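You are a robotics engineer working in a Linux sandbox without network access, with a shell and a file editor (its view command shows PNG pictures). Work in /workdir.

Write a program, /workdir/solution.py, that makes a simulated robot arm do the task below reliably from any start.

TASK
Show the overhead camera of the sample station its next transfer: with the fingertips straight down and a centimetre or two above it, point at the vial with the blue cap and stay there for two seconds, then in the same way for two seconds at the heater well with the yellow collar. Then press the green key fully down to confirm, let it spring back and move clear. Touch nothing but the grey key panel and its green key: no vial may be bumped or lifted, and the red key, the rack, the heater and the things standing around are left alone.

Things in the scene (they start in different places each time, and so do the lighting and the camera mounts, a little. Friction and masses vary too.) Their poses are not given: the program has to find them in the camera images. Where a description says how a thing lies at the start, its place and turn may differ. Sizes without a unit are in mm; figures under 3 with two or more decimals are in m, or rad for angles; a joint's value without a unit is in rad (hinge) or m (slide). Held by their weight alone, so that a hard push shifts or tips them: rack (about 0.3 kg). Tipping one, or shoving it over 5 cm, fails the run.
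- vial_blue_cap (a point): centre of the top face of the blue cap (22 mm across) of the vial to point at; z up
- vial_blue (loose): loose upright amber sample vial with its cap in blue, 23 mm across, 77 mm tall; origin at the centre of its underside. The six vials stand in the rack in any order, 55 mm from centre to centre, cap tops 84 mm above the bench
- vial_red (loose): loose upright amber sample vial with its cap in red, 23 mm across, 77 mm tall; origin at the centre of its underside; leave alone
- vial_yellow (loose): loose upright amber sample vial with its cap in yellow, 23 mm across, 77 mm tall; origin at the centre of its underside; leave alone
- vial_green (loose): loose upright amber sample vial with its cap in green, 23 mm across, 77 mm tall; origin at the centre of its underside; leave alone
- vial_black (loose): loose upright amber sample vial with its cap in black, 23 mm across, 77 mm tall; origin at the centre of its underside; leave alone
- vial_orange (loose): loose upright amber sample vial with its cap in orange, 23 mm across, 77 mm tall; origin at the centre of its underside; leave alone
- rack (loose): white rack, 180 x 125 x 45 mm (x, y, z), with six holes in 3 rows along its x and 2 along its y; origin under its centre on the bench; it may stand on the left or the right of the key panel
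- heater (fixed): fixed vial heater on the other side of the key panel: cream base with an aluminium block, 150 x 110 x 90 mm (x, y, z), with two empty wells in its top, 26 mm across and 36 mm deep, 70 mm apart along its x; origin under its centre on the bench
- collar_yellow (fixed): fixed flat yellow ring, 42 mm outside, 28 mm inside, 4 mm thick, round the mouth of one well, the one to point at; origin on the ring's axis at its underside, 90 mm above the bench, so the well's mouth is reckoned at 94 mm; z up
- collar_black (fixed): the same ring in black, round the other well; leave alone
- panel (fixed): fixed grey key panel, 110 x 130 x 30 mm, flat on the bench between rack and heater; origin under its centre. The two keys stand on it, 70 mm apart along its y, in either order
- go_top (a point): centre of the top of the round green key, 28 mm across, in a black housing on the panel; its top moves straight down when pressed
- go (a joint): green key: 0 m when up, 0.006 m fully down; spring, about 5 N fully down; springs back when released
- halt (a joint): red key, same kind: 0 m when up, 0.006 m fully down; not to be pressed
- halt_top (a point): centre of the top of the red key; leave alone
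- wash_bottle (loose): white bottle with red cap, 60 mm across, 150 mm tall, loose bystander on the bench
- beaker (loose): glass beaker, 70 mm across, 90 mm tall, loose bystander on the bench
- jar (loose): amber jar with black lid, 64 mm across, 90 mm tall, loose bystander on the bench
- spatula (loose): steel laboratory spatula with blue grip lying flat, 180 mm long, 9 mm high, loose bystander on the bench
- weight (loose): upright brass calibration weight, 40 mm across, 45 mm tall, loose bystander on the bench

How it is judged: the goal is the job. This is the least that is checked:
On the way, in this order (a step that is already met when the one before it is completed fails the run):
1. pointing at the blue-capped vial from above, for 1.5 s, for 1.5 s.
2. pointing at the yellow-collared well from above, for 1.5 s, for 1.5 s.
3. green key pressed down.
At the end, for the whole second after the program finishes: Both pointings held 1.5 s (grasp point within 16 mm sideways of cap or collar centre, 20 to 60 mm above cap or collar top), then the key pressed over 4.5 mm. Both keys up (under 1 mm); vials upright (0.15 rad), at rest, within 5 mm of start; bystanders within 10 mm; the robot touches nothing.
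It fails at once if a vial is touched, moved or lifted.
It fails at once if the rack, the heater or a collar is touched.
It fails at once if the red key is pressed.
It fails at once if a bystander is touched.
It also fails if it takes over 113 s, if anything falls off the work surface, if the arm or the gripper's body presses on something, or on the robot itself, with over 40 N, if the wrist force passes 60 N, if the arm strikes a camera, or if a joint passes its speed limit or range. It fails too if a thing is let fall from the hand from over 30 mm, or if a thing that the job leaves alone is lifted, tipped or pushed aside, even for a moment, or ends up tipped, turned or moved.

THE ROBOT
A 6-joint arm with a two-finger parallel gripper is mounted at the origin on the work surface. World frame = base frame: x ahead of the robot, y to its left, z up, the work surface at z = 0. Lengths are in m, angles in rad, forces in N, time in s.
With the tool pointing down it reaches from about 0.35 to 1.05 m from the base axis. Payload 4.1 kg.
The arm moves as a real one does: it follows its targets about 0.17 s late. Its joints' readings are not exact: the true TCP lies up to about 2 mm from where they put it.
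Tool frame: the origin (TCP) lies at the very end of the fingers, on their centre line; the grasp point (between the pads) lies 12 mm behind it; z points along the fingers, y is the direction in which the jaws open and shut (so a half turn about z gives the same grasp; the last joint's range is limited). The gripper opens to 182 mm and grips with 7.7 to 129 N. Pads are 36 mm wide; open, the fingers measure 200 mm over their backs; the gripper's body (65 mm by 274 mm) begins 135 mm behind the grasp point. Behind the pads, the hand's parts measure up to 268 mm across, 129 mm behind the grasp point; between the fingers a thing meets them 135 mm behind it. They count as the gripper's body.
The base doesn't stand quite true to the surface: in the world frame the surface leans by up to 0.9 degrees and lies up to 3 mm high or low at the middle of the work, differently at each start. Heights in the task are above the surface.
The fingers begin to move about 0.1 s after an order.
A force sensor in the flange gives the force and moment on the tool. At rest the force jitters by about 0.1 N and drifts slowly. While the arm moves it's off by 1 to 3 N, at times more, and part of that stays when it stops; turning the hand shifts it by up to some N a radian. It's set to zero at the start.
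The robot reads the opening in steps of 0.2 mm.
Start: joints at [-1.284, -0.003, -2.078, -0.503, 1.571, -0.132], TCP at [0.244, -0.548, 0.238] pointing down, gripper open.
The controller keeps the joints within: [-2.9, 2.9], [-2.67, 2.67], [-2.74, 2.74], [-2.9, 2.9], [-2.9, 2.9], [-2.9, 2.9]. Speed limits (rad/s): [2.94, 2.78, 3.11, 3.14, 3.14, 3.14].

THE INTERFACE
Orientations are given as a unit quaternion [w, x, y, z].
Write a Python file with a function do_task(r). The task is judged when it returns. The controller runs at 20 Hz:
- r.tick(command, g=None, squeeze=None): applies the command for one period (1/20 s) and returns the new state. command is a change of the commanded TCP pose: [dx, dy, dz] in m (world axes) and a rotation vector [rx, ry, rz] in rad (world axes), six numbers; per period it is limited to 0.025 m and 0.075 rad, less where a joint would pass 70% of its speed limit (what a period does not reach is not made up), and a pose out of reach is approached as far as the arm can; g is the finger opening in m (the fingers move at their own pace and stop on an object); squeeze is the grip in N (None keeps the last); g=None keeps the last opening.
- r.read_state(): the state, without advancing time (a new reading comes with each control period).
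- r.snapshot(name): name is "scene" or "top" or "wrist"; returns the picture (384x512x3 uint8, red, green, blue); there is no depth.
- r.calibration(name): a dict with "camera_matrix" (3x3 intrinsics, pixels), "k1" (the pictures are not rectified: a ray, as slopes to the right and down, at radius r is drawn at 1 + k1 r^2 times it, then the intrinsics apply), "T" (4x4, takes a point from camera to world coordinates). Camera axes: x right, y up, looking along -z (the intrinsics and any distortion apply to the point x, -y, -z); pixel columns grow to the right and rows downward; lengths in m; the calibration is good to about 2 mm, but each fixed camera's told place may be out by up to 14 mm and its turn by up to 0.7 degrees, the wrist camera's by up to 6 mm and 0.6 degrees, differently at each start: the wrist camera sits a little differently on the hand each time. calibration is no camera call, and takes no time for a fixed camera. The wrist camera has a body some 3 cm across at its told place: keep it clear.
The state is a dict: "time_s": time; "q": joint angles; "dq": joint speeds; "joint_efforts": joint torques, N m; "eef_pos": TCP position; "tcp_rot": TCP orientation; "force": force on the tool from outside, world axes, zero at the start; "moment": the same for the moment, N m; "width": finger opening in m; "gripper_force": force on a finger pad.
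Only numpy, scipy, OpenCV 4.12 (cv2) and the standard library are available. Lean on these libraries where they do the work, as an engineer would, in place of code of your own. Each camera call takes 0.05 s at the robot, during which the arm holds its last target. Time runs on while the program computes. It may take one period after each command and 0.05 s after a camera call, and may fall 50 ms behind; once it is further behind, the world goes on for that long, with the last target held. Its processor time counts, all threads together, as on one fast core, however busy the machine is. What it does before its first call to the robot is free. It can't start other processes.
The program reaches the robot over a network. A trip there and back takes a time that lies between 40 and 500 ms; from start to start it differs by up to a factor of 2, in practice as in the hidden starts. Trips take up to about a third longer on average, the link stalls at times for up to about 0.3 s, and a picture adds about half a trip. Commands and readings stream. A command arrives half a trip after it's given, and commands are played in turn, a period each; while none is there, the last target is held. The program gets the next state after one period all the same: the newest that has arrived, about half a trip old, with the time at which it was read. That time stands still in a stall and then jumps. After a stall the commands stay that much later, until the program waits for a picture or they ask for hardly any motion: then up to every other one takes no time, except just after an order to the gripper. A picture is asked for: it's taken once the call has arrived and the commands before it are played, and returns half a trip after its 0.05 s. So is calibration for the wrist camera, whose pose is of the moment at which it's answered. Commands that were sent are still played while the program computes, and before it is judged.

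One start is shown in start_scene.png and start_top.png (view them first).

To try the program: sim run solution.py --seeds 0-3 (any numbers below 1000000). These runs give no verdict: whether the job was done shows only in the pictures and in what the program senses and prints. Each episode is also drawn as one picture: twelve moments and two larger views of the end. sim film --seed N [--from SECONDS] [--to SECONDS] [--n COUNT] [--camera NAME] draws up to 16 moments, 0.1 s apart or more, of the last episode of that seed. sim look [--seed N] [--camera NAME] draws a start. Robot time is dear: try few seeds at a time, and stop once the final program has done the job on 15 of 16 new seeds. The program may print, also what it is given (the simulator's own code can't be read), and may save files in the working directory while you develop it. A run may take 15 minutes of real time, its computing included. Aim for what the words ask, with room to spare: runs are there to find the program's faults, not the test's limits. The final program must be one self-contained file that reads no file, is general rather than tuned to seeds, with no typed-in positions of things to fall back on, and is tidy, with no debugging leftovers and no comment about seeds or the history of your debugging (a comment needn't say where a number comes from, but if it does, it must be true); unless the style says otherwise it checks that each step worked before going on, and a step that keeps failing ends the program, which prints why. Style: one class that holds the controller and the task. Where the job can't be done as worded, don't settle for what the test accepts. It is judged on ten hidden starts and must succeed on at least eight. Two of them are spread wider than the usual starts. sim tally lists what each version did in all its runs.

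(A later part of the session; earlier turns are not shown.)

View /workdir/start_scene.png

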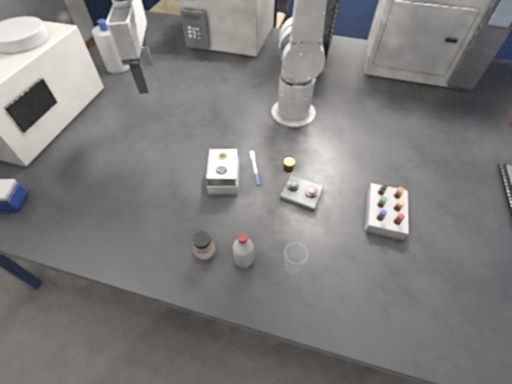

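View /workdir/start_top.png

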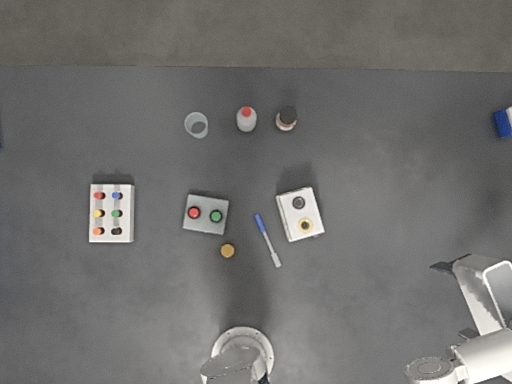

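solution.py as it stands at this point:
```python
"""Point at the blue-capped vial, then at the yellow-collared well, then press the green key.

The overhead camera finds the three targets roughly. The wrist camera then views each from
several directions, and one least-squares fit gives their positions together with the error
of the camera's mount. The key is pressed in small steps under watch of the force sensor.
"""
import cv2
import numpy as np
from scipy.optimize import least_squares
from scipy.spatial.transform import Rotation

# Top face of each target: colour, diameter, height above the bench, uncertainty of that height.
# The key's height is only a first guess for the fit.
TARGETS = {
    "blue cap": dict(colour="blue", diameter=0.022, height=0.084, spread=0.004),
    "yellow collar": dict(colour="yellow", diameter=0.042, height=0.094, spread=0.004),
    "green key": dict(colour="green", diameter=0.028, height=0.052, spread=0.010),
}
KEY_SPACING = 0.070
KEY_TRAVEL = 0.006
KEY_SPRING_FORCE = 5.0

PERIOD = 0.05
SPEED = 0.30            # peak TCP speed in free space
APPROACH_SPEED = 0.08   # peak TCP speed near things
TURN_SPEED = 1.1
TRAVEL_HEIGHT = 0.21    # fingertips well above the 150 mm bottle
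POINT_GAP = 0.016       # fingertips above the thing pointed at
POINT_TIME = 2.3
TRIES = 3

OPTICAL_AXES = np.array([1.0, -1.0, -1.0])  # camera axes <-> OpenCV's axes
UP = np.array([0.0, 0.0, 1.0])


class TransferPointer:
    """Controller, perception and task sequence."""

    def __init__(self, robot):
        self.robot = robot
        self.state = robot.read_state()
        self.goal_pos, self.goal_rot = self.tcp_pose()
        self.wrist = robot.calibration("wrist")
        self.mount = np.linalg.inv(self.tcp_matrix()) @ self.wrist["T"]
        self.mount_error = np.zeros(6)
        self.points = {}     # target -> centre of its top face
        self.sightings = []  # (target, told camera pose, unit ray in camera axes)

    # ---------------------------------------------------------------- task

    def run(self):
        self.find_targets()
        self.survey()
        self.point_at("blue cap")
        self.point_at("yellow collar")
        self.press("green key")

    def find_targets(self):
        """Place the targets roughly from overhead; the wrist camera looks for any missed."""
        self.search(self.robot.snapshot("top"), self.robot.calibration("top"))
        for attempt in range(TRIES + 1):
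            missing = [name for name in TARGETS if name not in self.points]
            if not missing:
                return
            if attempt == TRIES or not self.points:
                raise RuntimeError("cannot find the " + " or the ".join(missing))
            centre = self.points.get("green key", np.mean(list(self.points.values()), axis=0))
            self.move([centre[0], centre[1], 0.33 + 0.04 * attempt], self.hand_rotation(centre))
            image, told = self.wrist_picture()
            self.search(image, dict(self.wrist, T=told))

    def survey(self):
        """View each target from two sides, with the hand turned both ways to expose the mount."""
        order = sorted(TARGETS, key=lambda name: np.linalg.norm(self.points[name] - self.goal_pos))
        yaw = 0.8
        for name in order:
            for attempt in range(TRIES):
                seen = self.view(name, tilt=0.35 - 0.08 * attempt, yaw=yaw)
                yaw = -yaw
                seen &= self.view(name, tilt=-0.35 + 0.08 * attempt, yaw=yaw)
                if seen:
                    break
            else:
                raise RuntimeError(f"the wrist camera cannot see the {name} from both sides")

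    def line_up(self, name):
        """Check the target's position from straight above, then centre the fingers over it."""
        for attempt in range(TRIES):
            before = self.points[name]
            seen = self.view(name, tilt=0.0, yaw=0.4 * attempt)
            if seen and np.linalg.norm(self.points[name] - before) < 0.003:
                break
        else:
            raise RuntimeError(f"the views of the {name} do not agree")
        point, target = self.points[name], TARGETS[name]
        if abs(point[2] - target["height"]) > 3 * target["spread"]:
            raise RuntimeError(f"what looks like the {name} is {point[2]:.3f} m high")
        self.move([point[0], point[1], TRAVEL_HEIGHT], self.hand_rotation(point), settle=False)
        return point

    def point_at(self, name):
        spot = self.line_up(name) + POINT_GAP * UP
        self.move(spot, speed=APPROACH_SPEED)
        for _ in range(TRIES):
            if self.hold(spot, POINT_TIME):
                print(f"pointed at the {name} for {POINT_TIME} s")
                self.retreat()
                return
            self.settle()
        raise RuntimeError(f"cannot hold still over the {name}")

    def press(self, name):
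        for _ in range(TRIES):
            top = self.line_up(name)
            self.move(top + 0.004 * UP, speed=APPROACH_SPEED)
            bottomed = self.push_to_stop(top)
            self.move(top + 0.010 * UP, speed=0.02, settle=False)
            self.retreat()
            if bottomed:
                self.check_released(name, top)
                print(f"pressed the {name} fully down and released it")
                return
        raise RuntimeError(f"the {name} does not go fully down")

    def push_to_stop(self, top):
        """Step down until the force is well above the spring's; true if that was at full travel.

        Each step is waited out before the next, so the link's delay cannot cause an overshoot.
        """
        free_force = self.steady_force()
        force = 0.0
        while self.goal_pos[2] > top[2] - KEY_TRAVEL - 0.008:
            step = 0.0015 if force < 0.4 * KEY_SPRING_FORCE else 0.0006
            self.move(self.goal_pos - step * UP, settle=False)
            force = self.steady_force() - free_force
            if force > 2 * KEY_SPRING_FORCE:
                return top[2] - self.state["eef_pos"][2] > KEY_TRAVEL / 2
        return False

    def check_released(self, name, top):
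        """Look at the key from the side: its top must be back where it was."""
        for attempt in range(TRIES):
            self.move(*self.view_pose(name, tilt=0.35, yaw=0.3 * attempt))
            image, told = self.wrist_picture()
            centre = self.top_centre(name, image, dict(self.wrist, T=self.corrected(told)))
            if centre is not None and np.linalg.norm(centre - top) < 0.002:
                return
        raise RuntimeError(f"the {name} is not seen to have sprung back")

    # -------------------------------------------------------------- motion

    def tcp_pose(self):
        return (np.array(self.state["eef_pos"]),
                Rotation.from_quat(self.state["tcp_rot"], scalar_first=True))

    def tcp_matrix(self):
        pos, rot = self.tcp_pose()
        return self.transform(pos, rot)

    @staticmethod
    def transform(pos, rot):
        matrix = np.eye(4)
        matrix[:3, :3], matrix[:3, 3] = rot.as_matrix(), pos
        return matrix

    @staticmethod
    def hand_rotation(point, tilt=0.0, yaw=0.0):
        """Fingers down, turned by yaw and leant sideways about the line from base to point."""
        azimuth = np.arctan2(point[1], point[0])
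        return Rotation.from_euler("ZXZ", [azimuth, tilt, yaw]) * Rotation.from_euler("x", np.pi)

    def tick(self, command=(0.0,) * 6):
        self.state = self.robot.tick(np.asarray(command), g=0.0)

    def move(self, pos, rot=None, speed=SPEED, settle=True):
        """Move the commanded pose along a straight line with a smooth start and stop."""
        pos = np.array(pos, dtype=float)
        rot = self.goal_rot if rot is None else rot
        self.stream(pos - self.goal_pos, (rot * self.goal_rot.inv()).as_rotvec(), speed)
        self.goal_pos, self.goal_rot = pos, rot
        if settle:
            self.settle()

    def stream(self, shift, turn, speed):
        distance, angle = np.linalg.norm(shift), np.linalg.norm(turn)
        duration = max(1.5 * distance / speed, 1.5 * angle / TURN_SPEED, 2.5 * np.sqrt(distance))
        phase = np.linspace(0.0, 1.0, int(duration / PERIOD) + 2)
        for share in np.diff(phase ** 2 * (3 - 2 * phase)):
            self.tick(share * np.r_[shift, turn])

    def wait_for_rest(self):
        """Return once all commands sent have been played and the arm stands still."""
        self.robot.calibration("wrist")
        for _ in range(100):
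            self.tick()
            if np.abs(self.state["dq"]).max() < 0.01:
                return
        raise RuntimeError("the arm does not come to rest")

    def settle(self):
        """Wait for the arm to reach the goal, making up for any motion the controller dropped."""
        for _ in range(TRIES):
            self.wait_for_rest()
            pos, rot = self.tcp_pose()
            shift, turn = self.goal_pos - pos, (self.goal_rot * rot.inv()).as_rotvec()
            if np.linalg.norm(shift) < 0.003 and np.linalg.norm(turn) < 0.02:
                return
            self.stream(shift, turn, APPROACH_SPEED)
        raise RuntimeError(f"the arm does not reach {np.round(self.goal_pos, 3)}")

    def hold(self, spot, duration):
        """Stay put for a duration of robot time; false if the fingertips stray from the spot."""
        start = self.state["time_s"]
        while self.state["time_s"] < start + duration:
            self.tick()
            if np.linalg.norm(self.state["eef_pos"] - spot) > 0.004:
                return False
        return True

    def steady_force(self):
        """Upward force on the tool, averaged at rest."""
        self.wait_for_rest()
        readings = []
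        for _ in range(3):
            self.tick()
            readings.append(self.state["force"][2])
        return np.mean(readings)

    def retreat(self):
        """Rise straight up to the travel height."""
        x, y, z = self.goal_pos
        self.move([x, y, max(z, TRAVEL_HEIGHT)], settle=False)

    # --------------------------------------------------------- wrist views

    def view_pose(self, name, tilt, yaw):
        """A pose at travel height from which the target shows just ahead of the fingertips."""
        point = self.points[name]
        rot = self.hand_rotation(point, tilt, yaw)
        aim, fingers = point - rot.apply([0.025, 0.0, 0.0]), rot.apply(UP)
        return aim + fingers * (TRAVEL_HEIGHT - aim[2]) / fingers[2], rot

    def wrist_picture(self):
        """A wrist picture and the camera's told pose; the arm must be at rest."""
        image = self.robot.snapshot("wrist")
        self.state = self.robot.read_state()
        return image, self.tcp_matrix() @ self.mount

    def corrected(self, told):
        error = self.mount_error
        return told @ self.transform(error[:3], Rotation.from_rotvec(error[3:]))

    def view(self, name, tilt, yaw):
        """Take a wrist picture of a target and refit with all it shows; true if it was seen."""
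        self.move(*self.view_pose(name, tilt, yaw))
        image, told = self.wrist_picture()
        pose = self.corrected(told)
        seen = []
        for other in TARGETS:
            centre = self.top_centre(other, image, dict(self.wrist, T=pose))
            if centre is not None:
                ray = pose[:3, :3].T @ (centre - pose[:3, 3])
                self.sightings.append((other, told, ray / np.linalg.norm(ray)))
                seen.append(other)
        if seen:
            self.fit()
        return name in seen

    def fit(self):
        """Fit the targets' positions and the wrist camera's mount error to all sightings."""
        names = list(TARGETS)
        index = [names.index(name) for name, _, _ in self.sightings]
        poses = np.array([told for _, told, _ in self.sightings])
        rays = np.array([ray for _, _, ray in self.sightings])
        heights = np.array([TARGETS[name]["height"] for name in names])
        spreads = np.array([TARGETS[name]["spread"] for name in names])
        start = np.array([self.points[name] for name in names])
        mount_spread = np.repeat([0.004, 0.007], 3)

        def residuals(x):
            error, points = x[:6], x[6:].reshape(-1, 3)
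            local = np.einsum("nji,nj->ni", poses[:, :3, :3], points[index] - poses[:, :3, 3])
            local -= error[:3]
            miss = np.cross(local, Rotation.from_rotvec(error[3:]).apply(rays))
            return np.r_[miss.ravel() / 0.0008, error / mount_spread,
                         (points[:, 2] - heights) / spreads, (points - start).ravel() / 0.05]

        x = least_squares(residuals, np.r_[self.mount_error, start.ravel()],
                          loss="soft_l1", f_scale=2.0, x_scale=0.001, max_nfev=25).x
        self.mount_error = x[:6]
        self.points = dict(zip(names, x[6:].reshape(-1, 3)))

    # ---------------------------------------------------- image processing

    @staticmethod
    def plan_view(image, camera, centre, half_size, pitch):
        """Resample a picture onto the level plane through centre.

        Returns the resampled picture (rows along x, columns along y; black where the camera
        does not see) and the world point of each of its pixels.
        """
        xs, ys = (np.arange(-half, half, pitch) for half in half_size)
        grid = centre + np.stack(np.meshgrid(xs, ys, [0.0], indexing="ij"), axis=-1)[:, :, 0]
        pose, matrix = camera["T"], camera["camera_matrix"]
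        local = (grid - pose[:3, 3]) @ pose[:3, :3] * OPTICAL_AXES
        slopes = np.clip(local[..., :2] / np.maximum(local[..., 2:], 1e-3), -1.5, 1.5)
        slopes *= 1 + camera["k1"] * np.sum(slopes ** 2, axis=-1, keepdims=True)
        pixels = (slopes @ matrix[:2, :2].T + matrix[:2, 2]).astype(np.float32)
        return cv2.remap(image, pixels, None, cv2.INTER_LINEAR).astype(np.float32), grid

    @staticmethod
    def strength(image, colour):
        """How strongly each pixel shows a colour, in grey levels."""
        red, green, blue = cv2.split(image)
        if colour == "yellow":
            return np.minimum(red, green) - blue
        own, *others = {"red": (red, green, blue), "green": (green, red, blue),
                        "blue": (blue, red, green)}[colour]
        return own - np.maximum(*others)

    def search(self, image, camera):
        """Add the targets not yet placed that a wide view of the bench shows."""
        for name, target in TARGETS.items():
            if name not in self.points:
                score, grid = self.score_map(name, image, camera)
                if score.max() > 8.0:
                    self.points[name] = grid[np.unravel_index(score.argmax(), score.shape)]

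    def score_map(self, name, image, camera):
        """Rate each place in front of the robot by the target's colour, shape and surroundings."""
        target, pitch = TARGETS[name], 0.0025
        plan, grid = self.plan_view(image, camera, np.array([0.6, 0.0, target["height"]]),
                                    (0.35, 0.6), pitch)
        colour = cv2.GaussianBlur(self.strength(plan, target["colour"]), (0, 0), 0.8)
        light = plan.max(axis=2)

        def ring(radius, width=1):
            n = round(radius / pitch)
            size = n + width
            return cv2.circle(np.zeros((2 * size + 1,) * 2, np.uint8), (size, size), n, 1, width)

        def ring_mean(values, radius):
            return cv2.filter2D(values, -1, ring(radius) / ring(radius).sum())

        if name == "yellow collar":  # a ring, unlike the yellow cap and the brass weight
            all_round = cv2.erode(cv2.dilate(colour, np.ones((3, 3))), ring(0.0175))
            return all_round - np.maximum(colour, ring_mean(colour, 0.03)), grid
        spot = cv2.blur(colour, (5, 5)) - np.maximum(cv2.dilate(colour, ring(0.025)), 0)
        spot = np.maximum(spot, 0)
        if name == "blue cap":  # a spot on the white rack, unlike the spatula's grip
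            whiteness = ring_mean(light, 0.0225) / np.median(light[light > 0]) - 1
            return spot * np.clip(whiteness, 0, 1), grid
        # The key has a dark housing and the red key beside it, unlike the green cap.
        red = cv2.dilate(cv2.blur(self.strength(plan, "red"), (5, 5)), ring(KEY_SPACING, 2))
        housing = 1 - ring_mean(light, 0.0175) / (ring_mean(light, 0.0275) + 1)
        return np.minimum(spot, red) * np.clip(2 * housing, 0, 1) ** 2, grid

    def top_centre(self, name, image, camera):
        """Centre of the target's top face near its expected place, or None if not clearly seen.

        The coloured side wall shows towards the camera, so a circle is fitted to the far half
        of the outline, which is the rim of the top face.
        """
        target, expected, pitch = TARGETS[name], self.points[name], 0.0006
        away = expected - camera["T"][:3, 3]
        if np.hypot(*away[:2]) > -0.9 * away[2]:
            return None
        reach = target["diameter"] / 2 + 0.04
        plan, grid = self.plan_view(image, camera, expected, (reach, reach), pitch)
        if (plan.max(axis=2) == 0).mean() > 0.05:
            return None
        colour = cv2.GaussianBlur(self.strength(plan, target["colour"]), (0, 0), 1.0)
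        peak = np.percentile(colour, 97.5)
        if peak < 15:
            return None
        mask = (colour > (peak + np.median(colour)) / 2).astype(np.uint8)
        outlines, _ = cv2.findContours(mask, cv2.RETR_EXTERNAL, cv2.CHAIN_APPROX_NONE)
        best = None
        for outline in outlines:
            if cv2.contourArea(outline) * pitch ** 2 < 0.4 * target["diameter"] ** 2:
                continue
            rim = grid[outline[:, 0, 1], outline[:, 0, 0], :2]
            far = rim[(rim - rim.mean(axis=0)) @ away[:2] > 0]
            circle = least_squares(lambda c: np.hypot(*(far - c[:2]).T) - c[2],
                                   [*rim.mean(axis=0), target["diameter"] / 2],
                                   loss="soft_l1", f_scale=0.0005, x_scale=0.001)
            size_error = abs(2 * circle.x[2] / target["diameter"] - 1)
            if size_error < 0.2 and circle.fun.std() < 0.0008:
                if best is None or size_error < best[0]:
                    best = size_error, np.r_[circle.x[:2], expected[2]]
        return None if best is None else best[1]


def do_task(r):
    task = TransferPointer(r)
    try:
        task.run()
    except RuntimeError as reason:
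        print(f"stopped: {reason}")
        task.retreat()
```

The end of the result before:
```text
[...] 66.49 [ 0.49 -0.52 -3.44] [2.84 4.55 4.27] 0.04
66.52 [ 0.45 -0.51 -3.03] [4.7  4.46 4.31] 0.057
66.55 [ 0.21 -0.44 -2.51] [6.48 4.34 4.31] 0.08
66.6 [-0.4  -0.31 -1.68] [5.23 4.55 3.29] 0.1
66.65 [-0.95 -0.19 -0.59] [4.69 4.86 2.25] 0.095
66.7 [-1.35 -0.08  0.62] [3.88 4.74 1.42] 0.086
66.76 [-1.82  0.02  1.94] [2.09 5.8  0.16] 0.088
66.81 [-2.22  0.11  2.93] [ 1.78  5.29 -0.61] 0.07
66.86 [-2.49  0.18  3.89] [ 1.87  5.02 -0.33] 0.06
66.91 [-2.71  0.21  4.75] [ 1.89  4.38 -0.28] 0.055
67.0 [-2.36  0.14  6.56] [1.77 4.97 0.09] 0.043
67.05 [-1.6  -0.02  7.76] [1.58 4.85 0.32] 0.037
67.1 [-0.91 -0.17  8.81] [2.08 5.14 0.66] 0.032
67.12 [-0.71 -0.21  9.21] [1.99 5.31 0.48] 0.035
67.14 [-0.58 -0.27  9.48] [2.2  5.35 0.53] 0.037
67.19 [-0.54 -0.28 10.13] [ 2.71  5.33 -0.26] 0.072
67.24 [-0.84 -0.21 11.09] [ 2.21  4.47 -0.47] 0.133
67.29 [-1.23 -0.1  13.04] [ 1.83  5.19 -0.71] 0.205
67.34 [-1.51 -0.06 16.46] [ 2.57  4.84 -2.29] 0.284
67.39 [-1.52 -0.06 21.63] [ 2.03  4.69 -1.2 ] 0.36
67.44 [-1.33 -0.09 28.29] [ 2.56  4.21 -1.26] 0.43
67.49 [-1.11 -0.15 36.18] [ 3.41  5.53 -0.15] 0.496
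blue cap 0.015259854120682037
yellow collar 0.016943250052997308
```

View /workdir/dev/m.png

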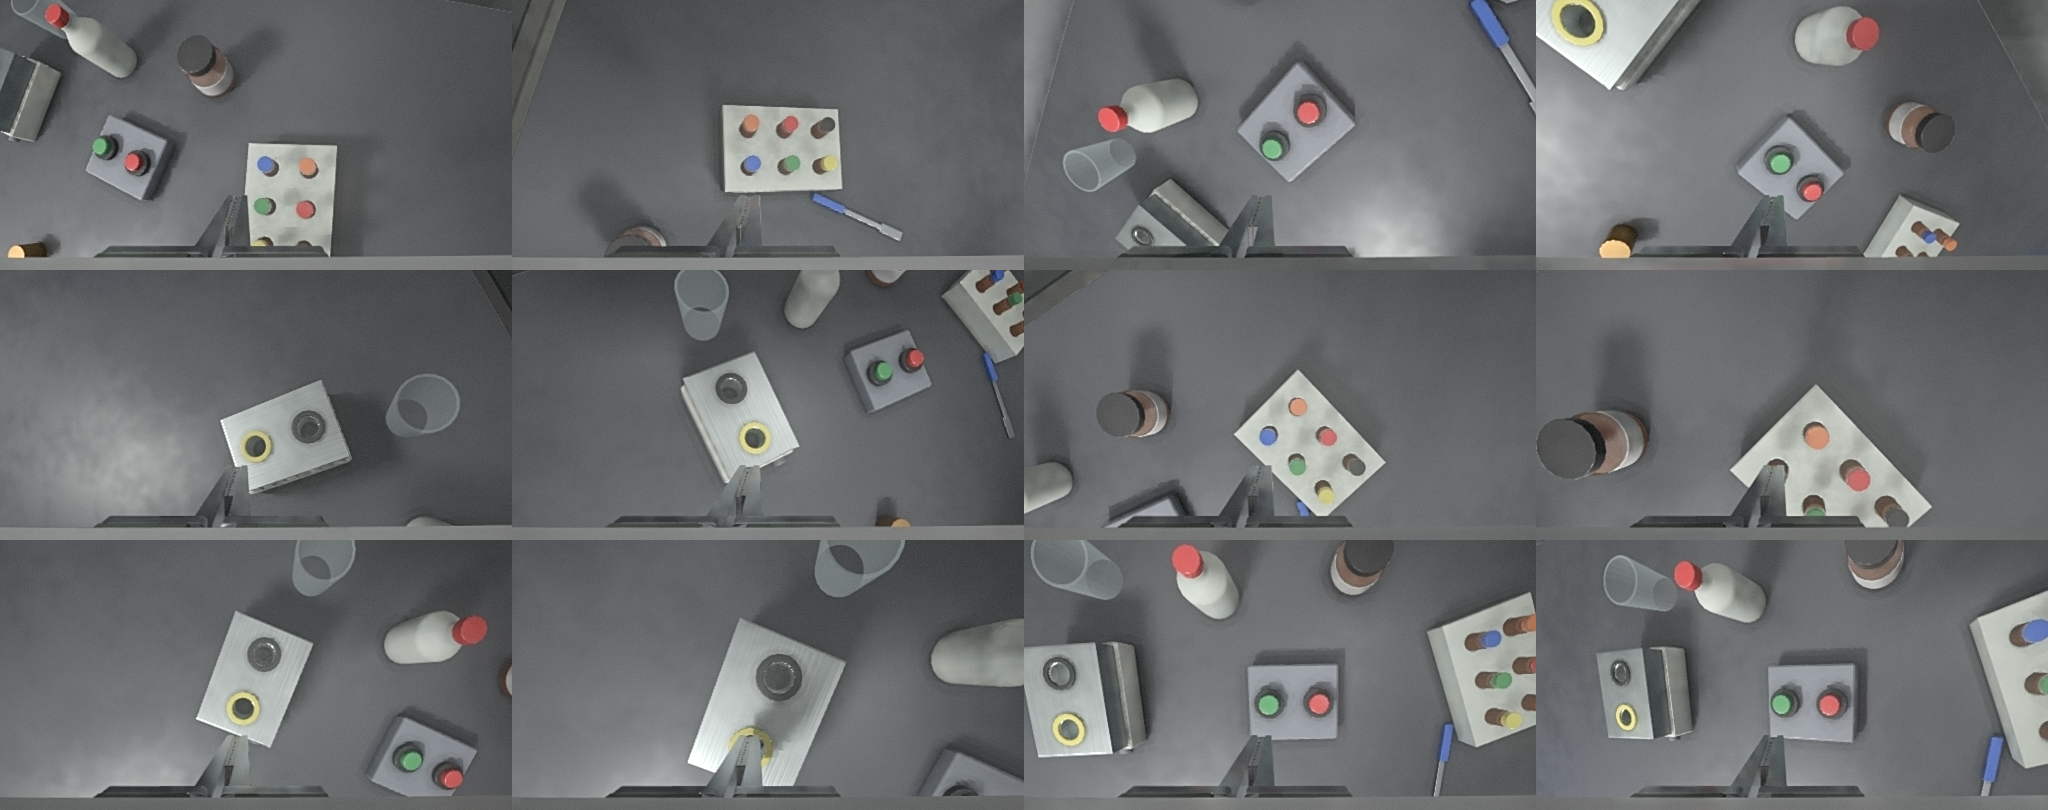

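```bash
cd /workdir; python - <<'E'
s=open('solution.py').read()
def rep(a,b):
    global s
    assert s.count(a)==1,a
    s=s.replace(a,b)
rep('''        force = 0.0
        while self.goal_pos[2] > top[2] - KEY_TRAVEL - 0.008:
            step = 0.0015 if force < 0.4 * KEY_SPRING_FORCE else 0.0006
            self.move(self.goal_pos - step * UP, settle=False)
            force = self.steady_force() - free_force
            if force > 2 * KEY_SPRING_FORCE:
                return top[2] - self.state["eef_pos"][2] > KEY_TRAVEL / 2
        return False
''','''        force, contact_height = 0.0, top[2]
        while self.goal_pos[2] > top[2] - KEY_TRAVEL - 0.006:
            far_from_stop = self.goal_pos[2] > top[2] - 0.001 and force < 0.6 * KEY_SPRING_FORCE
            self.move(self.goal_pos - (0.0015 if far_from_stop else 0.0005) * UP, settle=False)
            force = self.steady_force() - free_force
            height = self.state["eef_pos"][2]
            if force > 0.2 * KEY_SPRING_FORCE:
                contact_height = max(contact_height, height)
            if force > 1.8 * KEY_SPRING_FORCE:
                travel = contact_height - height
                print(f"met a stop with {force:.1f} N after {1000 * travel:.1f} mm of travel")
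                return travel > 0.6 * KEY_TRAVEL
        return False
''')
rep('''        readings = []
        for _ in range(3):
            self.tick()
            readings.append(self.state["force"][2])
        return np.mean(readings)
''','''        readings = []
        for _ in range(5):
            self.tick()
            readings.append(self.state["force"][2])
        return np.mean(readings[-2:])
''')
rep('"""Upward force on the tool, averaged at rest."""','"""Upward force on the tool, once it has had time to build up after a step."""')
rep("tilt=0.35, yaw=0.3 * attempt","tilt=0.5, yaw=0.3 * attempt")
rep("np.linalg.norm(centre - top) < 0.002","np.linalg.norm(centre - top) < 0.0018")
rep('''        best = None
''','''        centres = []
''')
rep('''                if best is None or size_error < best[0]:
                    best = size_error, np.r_[circle.x[:2], expected[2]]
        return None if best is None else best[1]
''','''                centres.append(np.r_[circle.x[:2], expected[2]])
        return min(centres, key=lambda centre: np.linalg.norm(centre - expected), default=None)
''')
rep('''print(f"pointed at the {name} for {POINT_TIME} s")''','''print(f"pointed at the {name} for {POINT_TIME} s from {np.round(spot, 3)}")''')
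rep("if score.max() > 8.0","if score.max() > 10.0")
open('solution.py','w').write(s)
E
cat solution.py dev/tail.py > dbg.py; cat >> dbg.py <<'E'
def _search(self,im,cam):
    first=not self.points
    TransferPointer.search(self,im,cam); print('search',self.points)
    if first: del self.points['blue cap'],self.points['yellow collar']
Dbg.search=_search
E
sim run dbg.py --seeds 16-17
```

```text
seed 16: ran (75.17 s, 0.08 s of it while the program computed)
  peaks (forces smoothed over 0.04 s; joint_speed as a share of its limit): {'wrist_N': 25.07, 'joint_speed': 0.49}
  printed:
    search {'blue cap': array([ 0.3975, -0.44  ,  0.084 ]), 'yellow collar': array([0.495 , 0.1625, 0.094 ]), 'green key': array([ 0.475 , -0.1675,  0.052 ])}
    search {'green key': array([ 0.475 , -0.1675,  0.052 ]), 'blue cap': array([ 0.405 , -0.4325,  0.084 ]), 'yellow collar': array([0.495, 0.175, 0.094])}
    7.7 green key True 1 [ 405.  -432.5   84.   495.   175.    94.   478.2 -158.    52.1] [ 0.  -0.  -0.  -0.1 -0.1 -0. ]
    11.7 green key True 2 [ 405.  -432.5   84.   495.   175.    94.   481.3 -157.5   48.8] [ 1.3  1.5  0.1  1.9 -1.7 -0.2]
    15.1 blue cap True 3 [ 408.4 -426.7   84.   495.   175.    94.   481.3 -157.5   48.8] [ 1.3  1.5  0.1  1.9 -1.7 -0.2]
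    19.1 blue cap True 4 [ 408.4 -432.6   86.8  495.   175.    94.   484.7 -158.3   58.9] [-0.   4.4  0.   4.5 -2.3 -1.5]
    23.1 yellow collar True 5 [ 408.4 -432.6   86.7  505.3  173.1   94.   484.8 -158.3   59.1] [-0.   4.4  0.1  4.6 -2.3 -1.5]
    27.1 yellow collar True 6 [ 407.8 -432.1   88.7  505.1  171.4   95.6  483.7 -157.9   55.8] [-0.2  3.4  0.   3.8 -2.6 -1.7]
    31.6 blue cap True 7 [ 407.9 -432.1   88.9  505.   171.3   95.3  483.6 -157.8   55.4] [-0.2  3.3  0.   3.7 -2.7 -1.6]
    hold 34.8 True [ 0.1 -0.4  0.7]
    pointed at the blue cap for 2.3 s from [ 0.408 -0.432  0.105]
    42.9 yellow collar True 9 [ 408.2 -432.4   88.   505.5  171.5   96.4  484.3 -158.2   57.5] [  0.6   3.1  -2.5   5.7   0.7 -13.3]
    hold 46.1 True [ 0.1 -0.5  0.7]
    pointed at the yellow collar for 2.3 s from [0.505 0.172 0.112]
    53.0 green key True 11 [ 407.7 -432.    89.7  504.6  171.3   94.6  483.6 -158.1   54.3] [  0.8   3.1  -6.6   4.1   1.3 -11.3]
    55.1 green key True 13 [ 407.8 -432.    89.7  504.6  171.3   94.6  483.7 -158.1   54.2] [  0.8   3.1  -6.5   4.1   1.3 -11.1]
      59.9 cmd 4.0 act [ 0.1 -0.5  4.7] f 0.2
      60.9 cmd 2.5 act [-0.4 -0.2  2.9] f 0.0
      61.9 cmd 1.0 act [ 0.1 -0.5  1.7] f 2.2
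      62.9 cmd -0.5 act [ 0.4 -0.7  0.4] f 2.8
      64.1 cmd -2.0 act [ 0.3 -0.6 -1.1] f 3.3
      64.8 cmd -2.5 act [ 0.  -0.4 -1.9] f 4.2
      65.7 cmd -3.0 act [-0.  -0.4 -2.4] f 4.6
      66.6 cmd -3.5 act [-0.2 -0.3 -3.1] f 5.0
      67.3 cmd -4.0 act [-0.1 -0.4 -3.5] f 4.9
      68.2 cmd -4.5 act [ 0.2 -0.5 -3.7] f 8.0
      69.0 cmd -5.0 act [ 0.3 -0.6 -3.9] f 20.1
    met a stop with 20.0 N after 5.6 mm of travel
    release [-0.3  0.4  0. ]
    pressed the green key fully down and released it
    res [1.3, 0.4, 0.7, 0.3, 0.1, 0.2, 0.3, 0.1, 0.3, 0.3, 0.5, 0.0, 0.3]
    tag 29222
seed 17: ran (83.93 s, 0.08 s of it while the program computed)
  peaks (forces smoothed over 0.04 s; joint_speed as a share of its limit): {'wrist_N': 25.92, 'joint_speed': 0.5}
  printed:
    search {'blue cap': array([ 0.385 , -0.3075,  0.084 ]), 'yellow collar': array([0.425, 0.25 , 0.094]), 'green key': array([0.415 , 0.0075, 0.052 ])}
    search {'green key': array([0.415 , 0.0075, 0.052 ]), 'blue cap': array([ 0.4025, -0.3225,  0.084 ]), 'yellow collar': array([0.44  , 0.2425, 0.094 ])}
    9.4 green key True 1 [ 402.5 -322.5   84.   440.   242.5   94.   430.6   -3.8   51.8] [-0.1 -0.  -0.  -0.   0.2  0. ]
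    14.0 green key True 2 [ 402.5 -322.5   84.   440.   242.5   94.   430.    -6.3   54.5] [ 0.2 -1.2 -0.1 -1.5 -0.3 -0. ]
    17.3 yellow collar True 3 [ 402.5 -322.5   84.   440.1  238.3   94.   430.    -6.3   54.6] [ 0.2 -1.2 -0.1 -1.5 -0.3 -0. ]
    21.6 yellow collar True 4 [ 402.5 -322.5   84.   441.   238.5   94.3  430.5   -6.1   56. ] [-0.4 -0.8  0.2 -1.2 -1.  -0. ]
    26.5 blue cap True 5 [ 398.6 -324.6   84.   441.   238.5   94.2  430.5   -6.1   56. ] [-0.4 -0.8  0.2 -1.2 -1.  -0. ]
    30.9 blue cap True 6 [ 398.5 -325.3   84.9  440.9  238.3   94.7  430.2   -6.2   55.2] [-0.2 -1.  -0.1 -1.5 -1.   0. ]
    34.2 blue cap True 7 [ 398.3 -325.3   84.   440.7  238.2   95.3  429.9   -6.2   54.1] [-0.2 -1.3 -0.1 -1.5 -1.2  0.1]
    hold 37.6 True [ 0.2 -0.5  0.7]
    pointed at the blue cap for 2.3 s from [ 0.398 -0.325  0.1  ]
    46.3 yellow collar True 8 [ 398.3 -325.2   83.7  440.7  238.3   95.4  429.8   -6.2   53.8] [-0.2 -1.4 -0.2 -1.5 -1.1  0.2]
    hold 49.7 True [ 0.1 -0.4  0.7]
    pointed at the yellow collar for 2.3 s from [0.441 0.238 0.111]
    57.0 green key True 10 [ 398.  -325.    83.   440.5  238.3   96.5  429.4   -6.3   52.7] [-1.1 -1.4 -4.2 -1.8 -3.  -3.8]
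      61.9 cmd 4.0 act [ 0.1 -0.5  4.7] f 0.8
      63.3 cmd 2.5 act [-0.4 -0.4  2.9] f 0.9
      64.6 cmd 1.0 act [ 0.3 -0.5  1.8] f 0.6
      65.8 cmd -0.5 act [ 0.3 -0.3  0.3] f 2.5
      67.2 cmd -2.0 act [ 0.1 -0.3 -1.3] f 3.3
      68.4 cmd -2.5 act [ 0.2 -0.3 -1.8] f 3.3
      69.5 cmd -3.0 act [ 0.2 -0.3 -2.2] f 4.0
      70.7 cmd -3.5 act [-0.3 -0.2 -3.1] f 4.2
      71.8 cmd -4.0 act [ 0.4 -0.4 -3.1] f 3.8
      72.9 cmd -4.5 act [ 0.4 -0.4 -3.7] f 4.3
      74.1 cmd -5.0 act [ 0.3 -0.5 -4.2] f 5.0
      75.1 cmd -5.5 act [ 0.2 -0.5 -4.7] f 5.6
      76.1 cmd -6.0 act [ 0.2 -0.5 -5.2] f 9.1
      77.2 cmd -6.5 act [ 0.4 -0.5 -5.4] f 24.0
    met a stop with 23.2 N after 5.7 mm of travel
    release [-0.  -0.7  0. ]
    pressed the green key fully down and released it
    res [0.2, 0.0, 0.6, 0.4, 0.4, 0.2, 0.3, 0.2, 0.3, 0.2]
    tag 29222
seed 16 drawn, picture: /workdir/pics/film_6_16.png
seed 17 drawn, picture: /workdir/pics/film_6_17.png
2 run
```

```bash
cd /workdir; sim run solution.py --seeds 100-103
```

```text
seed 100: ran (73.08 s, 0.09 s of it while the program computed)
  peaks (forces smoothed over 0.04 s; joint_speed as a share of its limit): {'wrist_N': 27.7, 'joint_speed': 0.45}
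  printed:
    pointed at the blue cap for 2.3 s from [0.485 0.322 0.1  ]
    pointed at the yellow collar for 2.3 s from [ 0.519 -0.236  0.11 ]
    met a stop with 24.6 N after 5.2 mm of travel
    pressed the green key fully down and released it
seed 101: ran (68.0 s, 0.08 s of it while the program computed)
  peaks (forces smoothed over 0.04 s; joint_speed as a share of its limit): {'wrist_N': 14.49, 'joint_speed': 0.46}
  printed:
    pointed at the blue cap for 2.3 s from [0.575 0.404 0.099]
    pointed at the yellow collar for 2.3 s from [ 0.524 -0.168  0.109]
    met a stop with 12.3 N after 6.1 mm of travel
    pressed the green key fully down and released it
seed 102: ran (67.57 s, 0.09 s of it while the program computed)
  peaks (forces smoothed over 0.04 s; joint_speed as a share of its limit): {'wrist_N': 12.14, 'joint_speed': 0.44}
  printed:
    pointed at the blue cap for 2.3 s from [0.539 0.283 0.102]
    pointed at the yellow collar for 2.3 s from [ 0.541 -0.288  0.108]
    met a stop with 9.9 N after 6.2 mm of travel
    pressed the green key fully down and released it
seed 103: ran (63.31 s, 0.1 s of it while the program computed)
  peaks (forces smoothed over 0.04 s; joint_speed as a share of its limit): {'wrist_N': 13.32, 'joint_speed': 0.46}
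  printed:
    pointed at the blue cap for 2.3 s from [ 0.6   -0.378  0.1  ]
    pointed at the yellow collar for 2.3 s from [0.488 0.131 0.109]
    met a stop with 10.9 N after 4.8 mm of travel
    pressed the green key fully down and released it
seed 100 drawn, picture: /workdir/pics/film_10_100.png
seed 101 drawn, picture: /workdir/pics/film_10_101.png
seed 102 drawn, picture: /workdir/pics/film_10_102.png
seed 103 drawn, picture: /workdir/pics/film_10_103.png
4 run
```

View /workdir/pics/film_10_103.png

```bash
cd /workdir; sim film --seed 103 --from 24 --to 60 --n 16 --camera wrist
```

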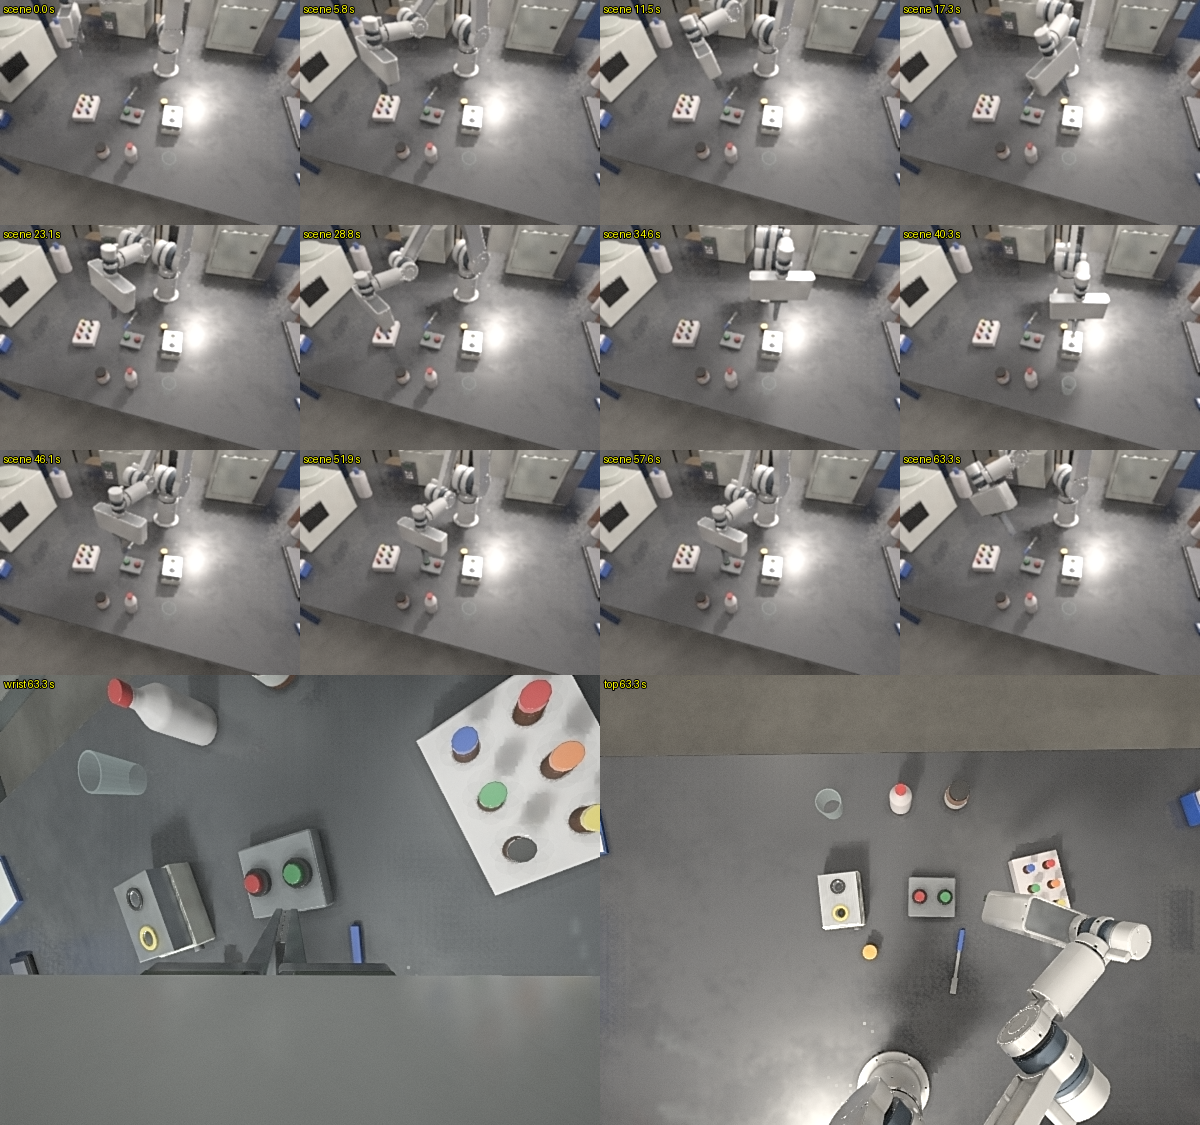

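```text
picture: /workdir/pics/part_0_103.png
```

View /workdir/pics/part_0_103.png

```bash
cd /workdir; sim run solution.py --seeds 104-109
```

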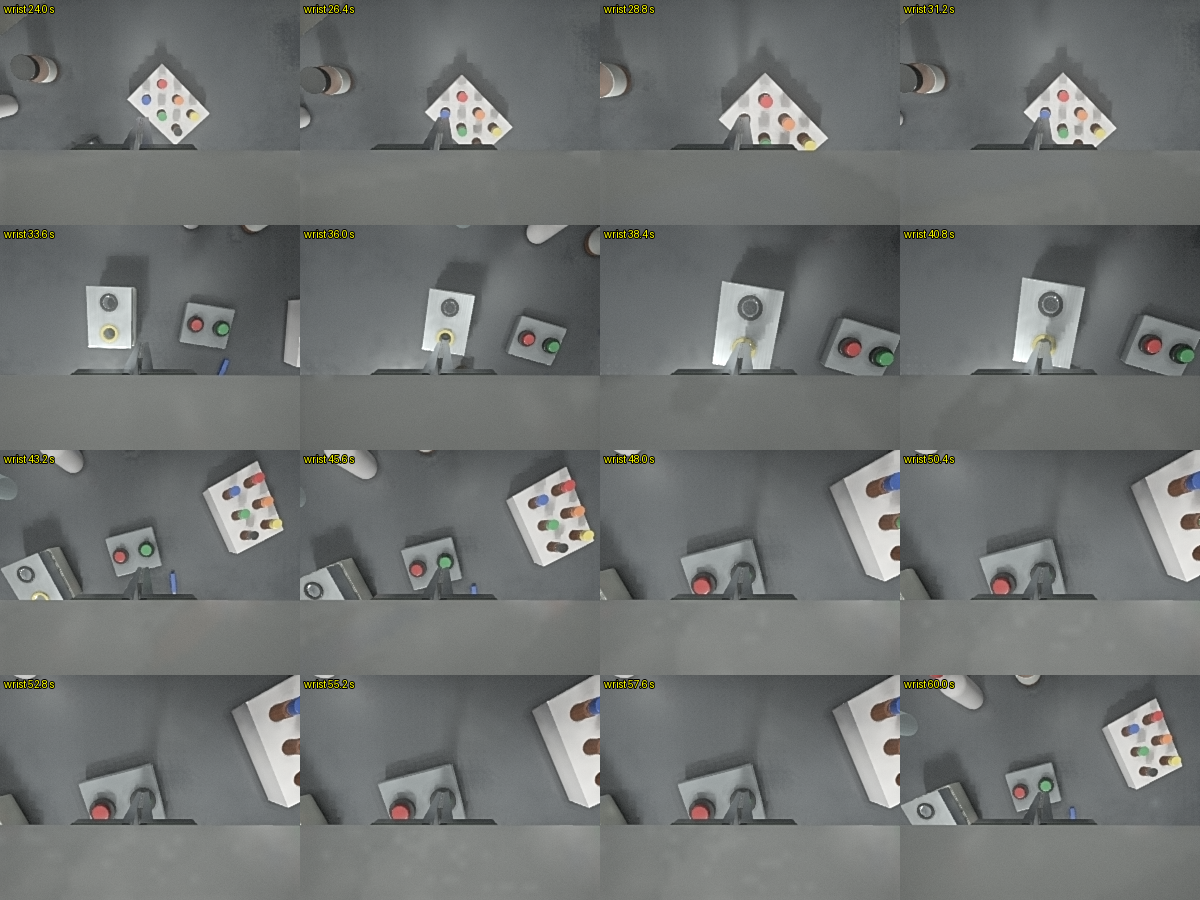

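```text
seed 104: ran (58.73 s, 0.1 s of it while the program computed)
  peaks (forces smoothed over 0.04 s; joint_speed as a share of its limit): {'wrist_N': 15.09, 'joint_speed': 0.43}
  printed:
    pointed at the blue cap for 2.3 s from [0.611 0.231 0.101]
    pointed at the yellow collar for 2.3 s from [ 0.558 -0.268  0.107]
    met a stop with 12.5 N after 5.0 mm of travel
    pressed the green key fully down and released it
seed 105: ran (68.18 s, 0.1 s of it while the program computed)
  peaks (forces smoothed over 0.04 s; joint_speed as a share of its limit): {'wrist_N': 13.15, 'joint_speed': 0.45}
  printed:
    pointed at the blue cap for 2.3 s from [0.521 0.165 0.1  ]
    pointed at the yellow collar for 2.3 s from [ 0.404 -0.411  0.112]
    met a stop with 10.2 N after 6.2 mm of travel
    pressed the green key fully down and released it
seed 106: ran (64.88 s, 0.09 s of it while the program computed)
  peaks (forces smoothed over 0.04 s; joint_speed as a share of its limit): {'wrist_N': 14.16, 'joint_speed': 0.46}
  printed:
    pointed at the blue cap for 2.3 s from [ 0.495 -0.316  0.097]
    pointed at the yellow collar for 2.3 s from [0.518 0.195 0.111]
    met a stop with 10.6 N after 5.7 mm of travel
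    pressed the green key fully down and released it
seed 107: ran (64.61 s, 0.08 s of it while the program computed)
  peaks (forces smoothed over 0.04 s; joint_speed as a share of its limit): {'wrist_N': 18.28, 'joint_speed': 0.44}
  printed:
    pointed at the blue cap for 2.3 s from [0.558 0.344 0.099]
    pointed at the yellow collar for 2.3 s from [ 0.567 -0.191  0.111]
    met a stop with 11.2 N after 5.7 mm of travel
    pressed the green key fully down and released it
seed 108: ran (67.08 s, 0.09 s of it while the program computed)
  peaks (forces smoothed over 0.04 s; joint_speed as a share of its limit): {'wrist_N': 21.18, 'joint_speed': 0.48}
  printed:
    pointed at the blue cap for 2.3 s from [0.487 0.159 0.102]
    pointed at the yellow collar for 2.3 s from [ 0.471 -0.391  0.109]
    met a stop with 18.4 N after 5.4 mm of travel
    pressed the green key fully down and released it
seed 109: ran (73.33 s, 0.07 s of it while the program computed)
  peaks (forces smoothed over 0.04 s; joint_speed as a share of its limit): {'wrist_N': 22.3, 'joint_speed': 0.46}
  printed:
    pointed at the blue cap for 2.3 s from [ 0.535 -0.436  0.106]
    pointed at the yellow collar for 2.3 s from [0.507 0.183 0.108]
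    met a stop with 20.1 N after 6.3 mm of travel
    pressed the green key fully down and released it
seed 104 drawn, picture: /workdir/pics/film_16_104.png
seed 105 drawn, picture: /workdir/pics/film_16_105.png
seed 106 drawn, picture: /workdir/pics/film_16_106.png
seed 107 drawn, picture: /workdir/pics/film_16_107.png
seed 108 drawn, picture: /workdir/pics/film_16_108.png
seed 109 drawn, picture: /workdir/pics/film_16_109.png
6 run
```

```bash
cd /workdir; sim run solution.py --seeds 110-115; sim tally
python - <<'E'
import cv2,glob,numpy as np
ims=[]
for s in range(100,116):
    f=glob.glob(f'pics/film_*_{s}.png')[0]; im=cv2.imread(f)[675:975,:600]; im=cv2.resize(im,(480,240),interpolation=cv2.INTER_AREA); cv2.putText(im,str(s),(5,235),0,.6,(0,255,255),2); ims.append(im)
cv2.imwrite('dev/m.png',np.vstack([np.hstack(ims[i:i+4]) for i in range(0,16,4)]))
E
```

View /workdir/dev/m.png

```text
seed 110: ran (66.43 s, 0.08 s of it while the program computed)
  peaks (forces smoothed over 0.04 s; joint_speed as a share of its limit): {'wrist_N': 11.37, 'joint_speed': 0.46}
  printed:
    pointed at the blue cap for 2.3 s from [ 0.492 -0.286  0.098]
    pointed at the yellow collar for 2.3 s from [0.528 0.257 0.109]
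    met a stop with 10.1 N after 5.5 mm of travel
    pressed the green key fully down and released it
seed 111: ran (71.73 s, 0.08 s of it while the program computed)
  peaks (forces smoothed over 0.04 s; joint_speed as a share of its limit): {'wrist_N': 35.23, 'joint_speed': 0.44}
  printed:
    pointed at the blue cap for 2.3 s from [0.537 0.309 0.1  ]
    pointed at the yellow collar for 2.3 s from [ 0.538 -0.273  0.112]
    met a stop with 28.5 N after 4.9 mm of travel
    pressed the green key fully down and released it
seed 112: ran (62.78 s, 0.08 s of it while the program computed)
  peaks (forces smoothed over 0.04 s; joint_speed as a share of its limit): {'wrist_N': 23.85, 'joint_speed': 0.44}
  printed:
    pointed at the blue cap for 2.3 s from [0.588 0.234 0.098]
    pointed at the yellow collar for 2.3 s from [ 0.471 -0.341  0.11 ]
    met a stop with 18.6 N after 4.6 mm of travel
    pressed the green key fully down and released it
seed 113: ran (66.09 s, 0.09 s of it while the program computed)
  peaks (forces smoothed over 0.04 s; joint_speed as a share of its limit): {'wrist_N': 15.32, 'joint_speed': 0.44}
  printed:
    pointed at the blue cap for 2.3 s from [0.555 0.291 0.103]
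    pointed at the yellow collar for 2.3 s from [ 0.659 -0.212  0.111]
    met a stop with 14.6 N after 6.0 mm of travel
    pressed the green key fully down and released it
seed 114: ran (65.6 s, 0.07 s of it while the program computed)
  peaks (forces smoothed over 0.04 s; joint_speed as a share of its limit): {'wrist_N': 19.58, 'joint_speed': 0.43}
  printed:
    pointed at the blue cap for 2.3 s from [ 0.623 -0.28   0.102]
    pointed at the yellow collar for 2.3 s from [0.677 0.193 0.109]
    met a stop with 18.2 N after 5.7 mm of travel
    pressed the green key fully down and released it
seed 115: ran (71.87 s, 0.07 s of it while the program computed)
  peaks (forces smoothed over 0.04 s; joint_speed as a share of its limit): {'wrist_N': 22.97, 'joint_speed': 0.45}
  printed:
    pointed at the blue cap for 2.3 s from [ 0.524 -0.33   0.101]
    pointed at the yellow collar for 2.3 s from [0.557 0.225 0.109]
    met a stop with 19.1 N after 5.8 mm of travel
    pressed the green key fully down and released it
seed 110 drawn, picture: /workdir/pics/film_22_110.png
seed 111 drawn, picture: /workdir/pics/film_22_111.png
seed 112 drawn, picture: /workdir/pics/film_22_112.png
seed 113 drawn, picture: /workdir/pics/film_22_113.png
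seed 114 drawn, picture: /workdir/pics/film_22_114.png
seed 115 drawn, picture: /workdir/pics/film_22_115.png
6 run
version 1, probe.py: 1 runs, on seeds 0; peak wrist force 2 N, highest fall 0 mm, largest shift of a thing to be left alone 0 mm
version 2, probe.py: 1 runs, on seeds 0; peak wrist force 2 N, highest fall 0 mm, largest shift of a thing to be left alone 0 mm
version 3, dbg.py: 2 runs, on seeds 0-1; peak wrist force 24 N, highest fall 0 mm, largest shift of a thing to be left alone 0 mm
version 4, dbg.py: 2 runs, on seeds 16-17; peak wrist force 26 N, highest fall 0 mm, largest shift of a thing to be left alone 0 mm
version 5, solution.py as it stands: 16 runs, on seeds 100-115; peak wrist force 35 N, highest fall 0 mm, largest shift of a thing to be left alone 0 mm
```

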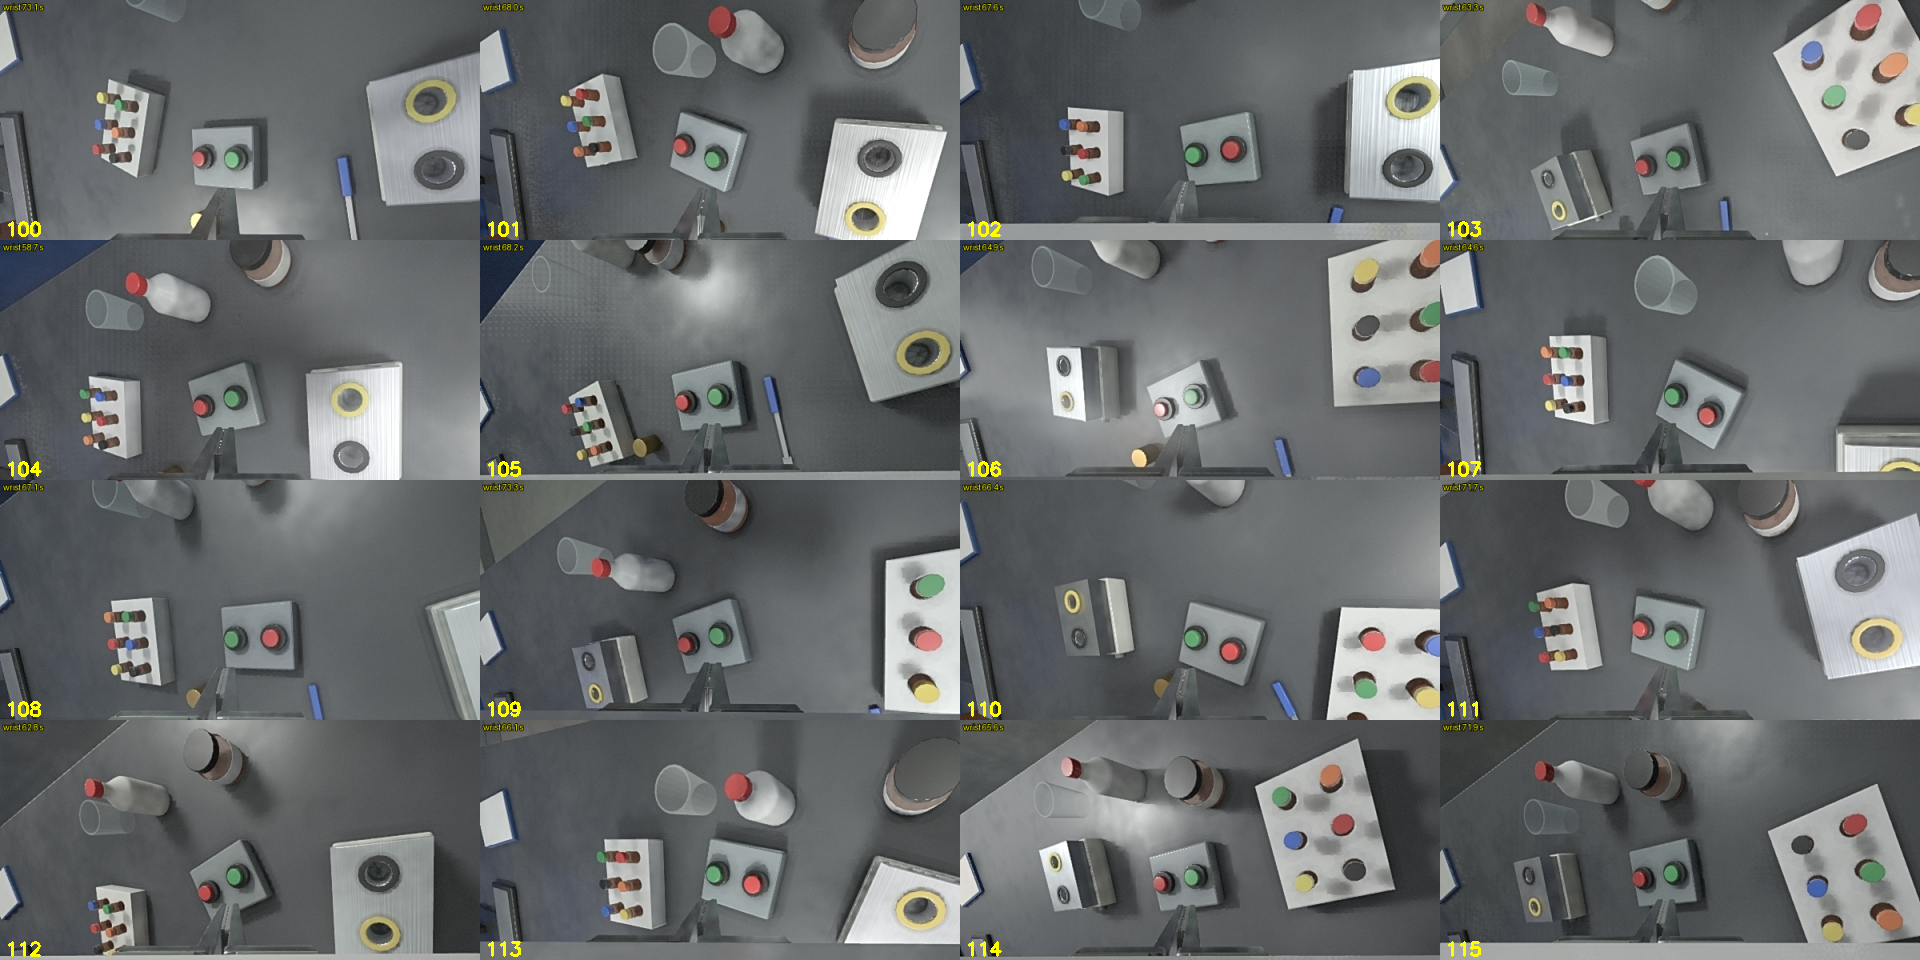

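```bash
cd /workdir; rm -rf dbg.py probe.py dev __pycache__; ls; grep -nE "open\(|pickle|imwrite|seed" solution.py; wc -l solution.py
```

```text
pics
solution.py
start_scene.png
start_top.png
404 solution.py
```

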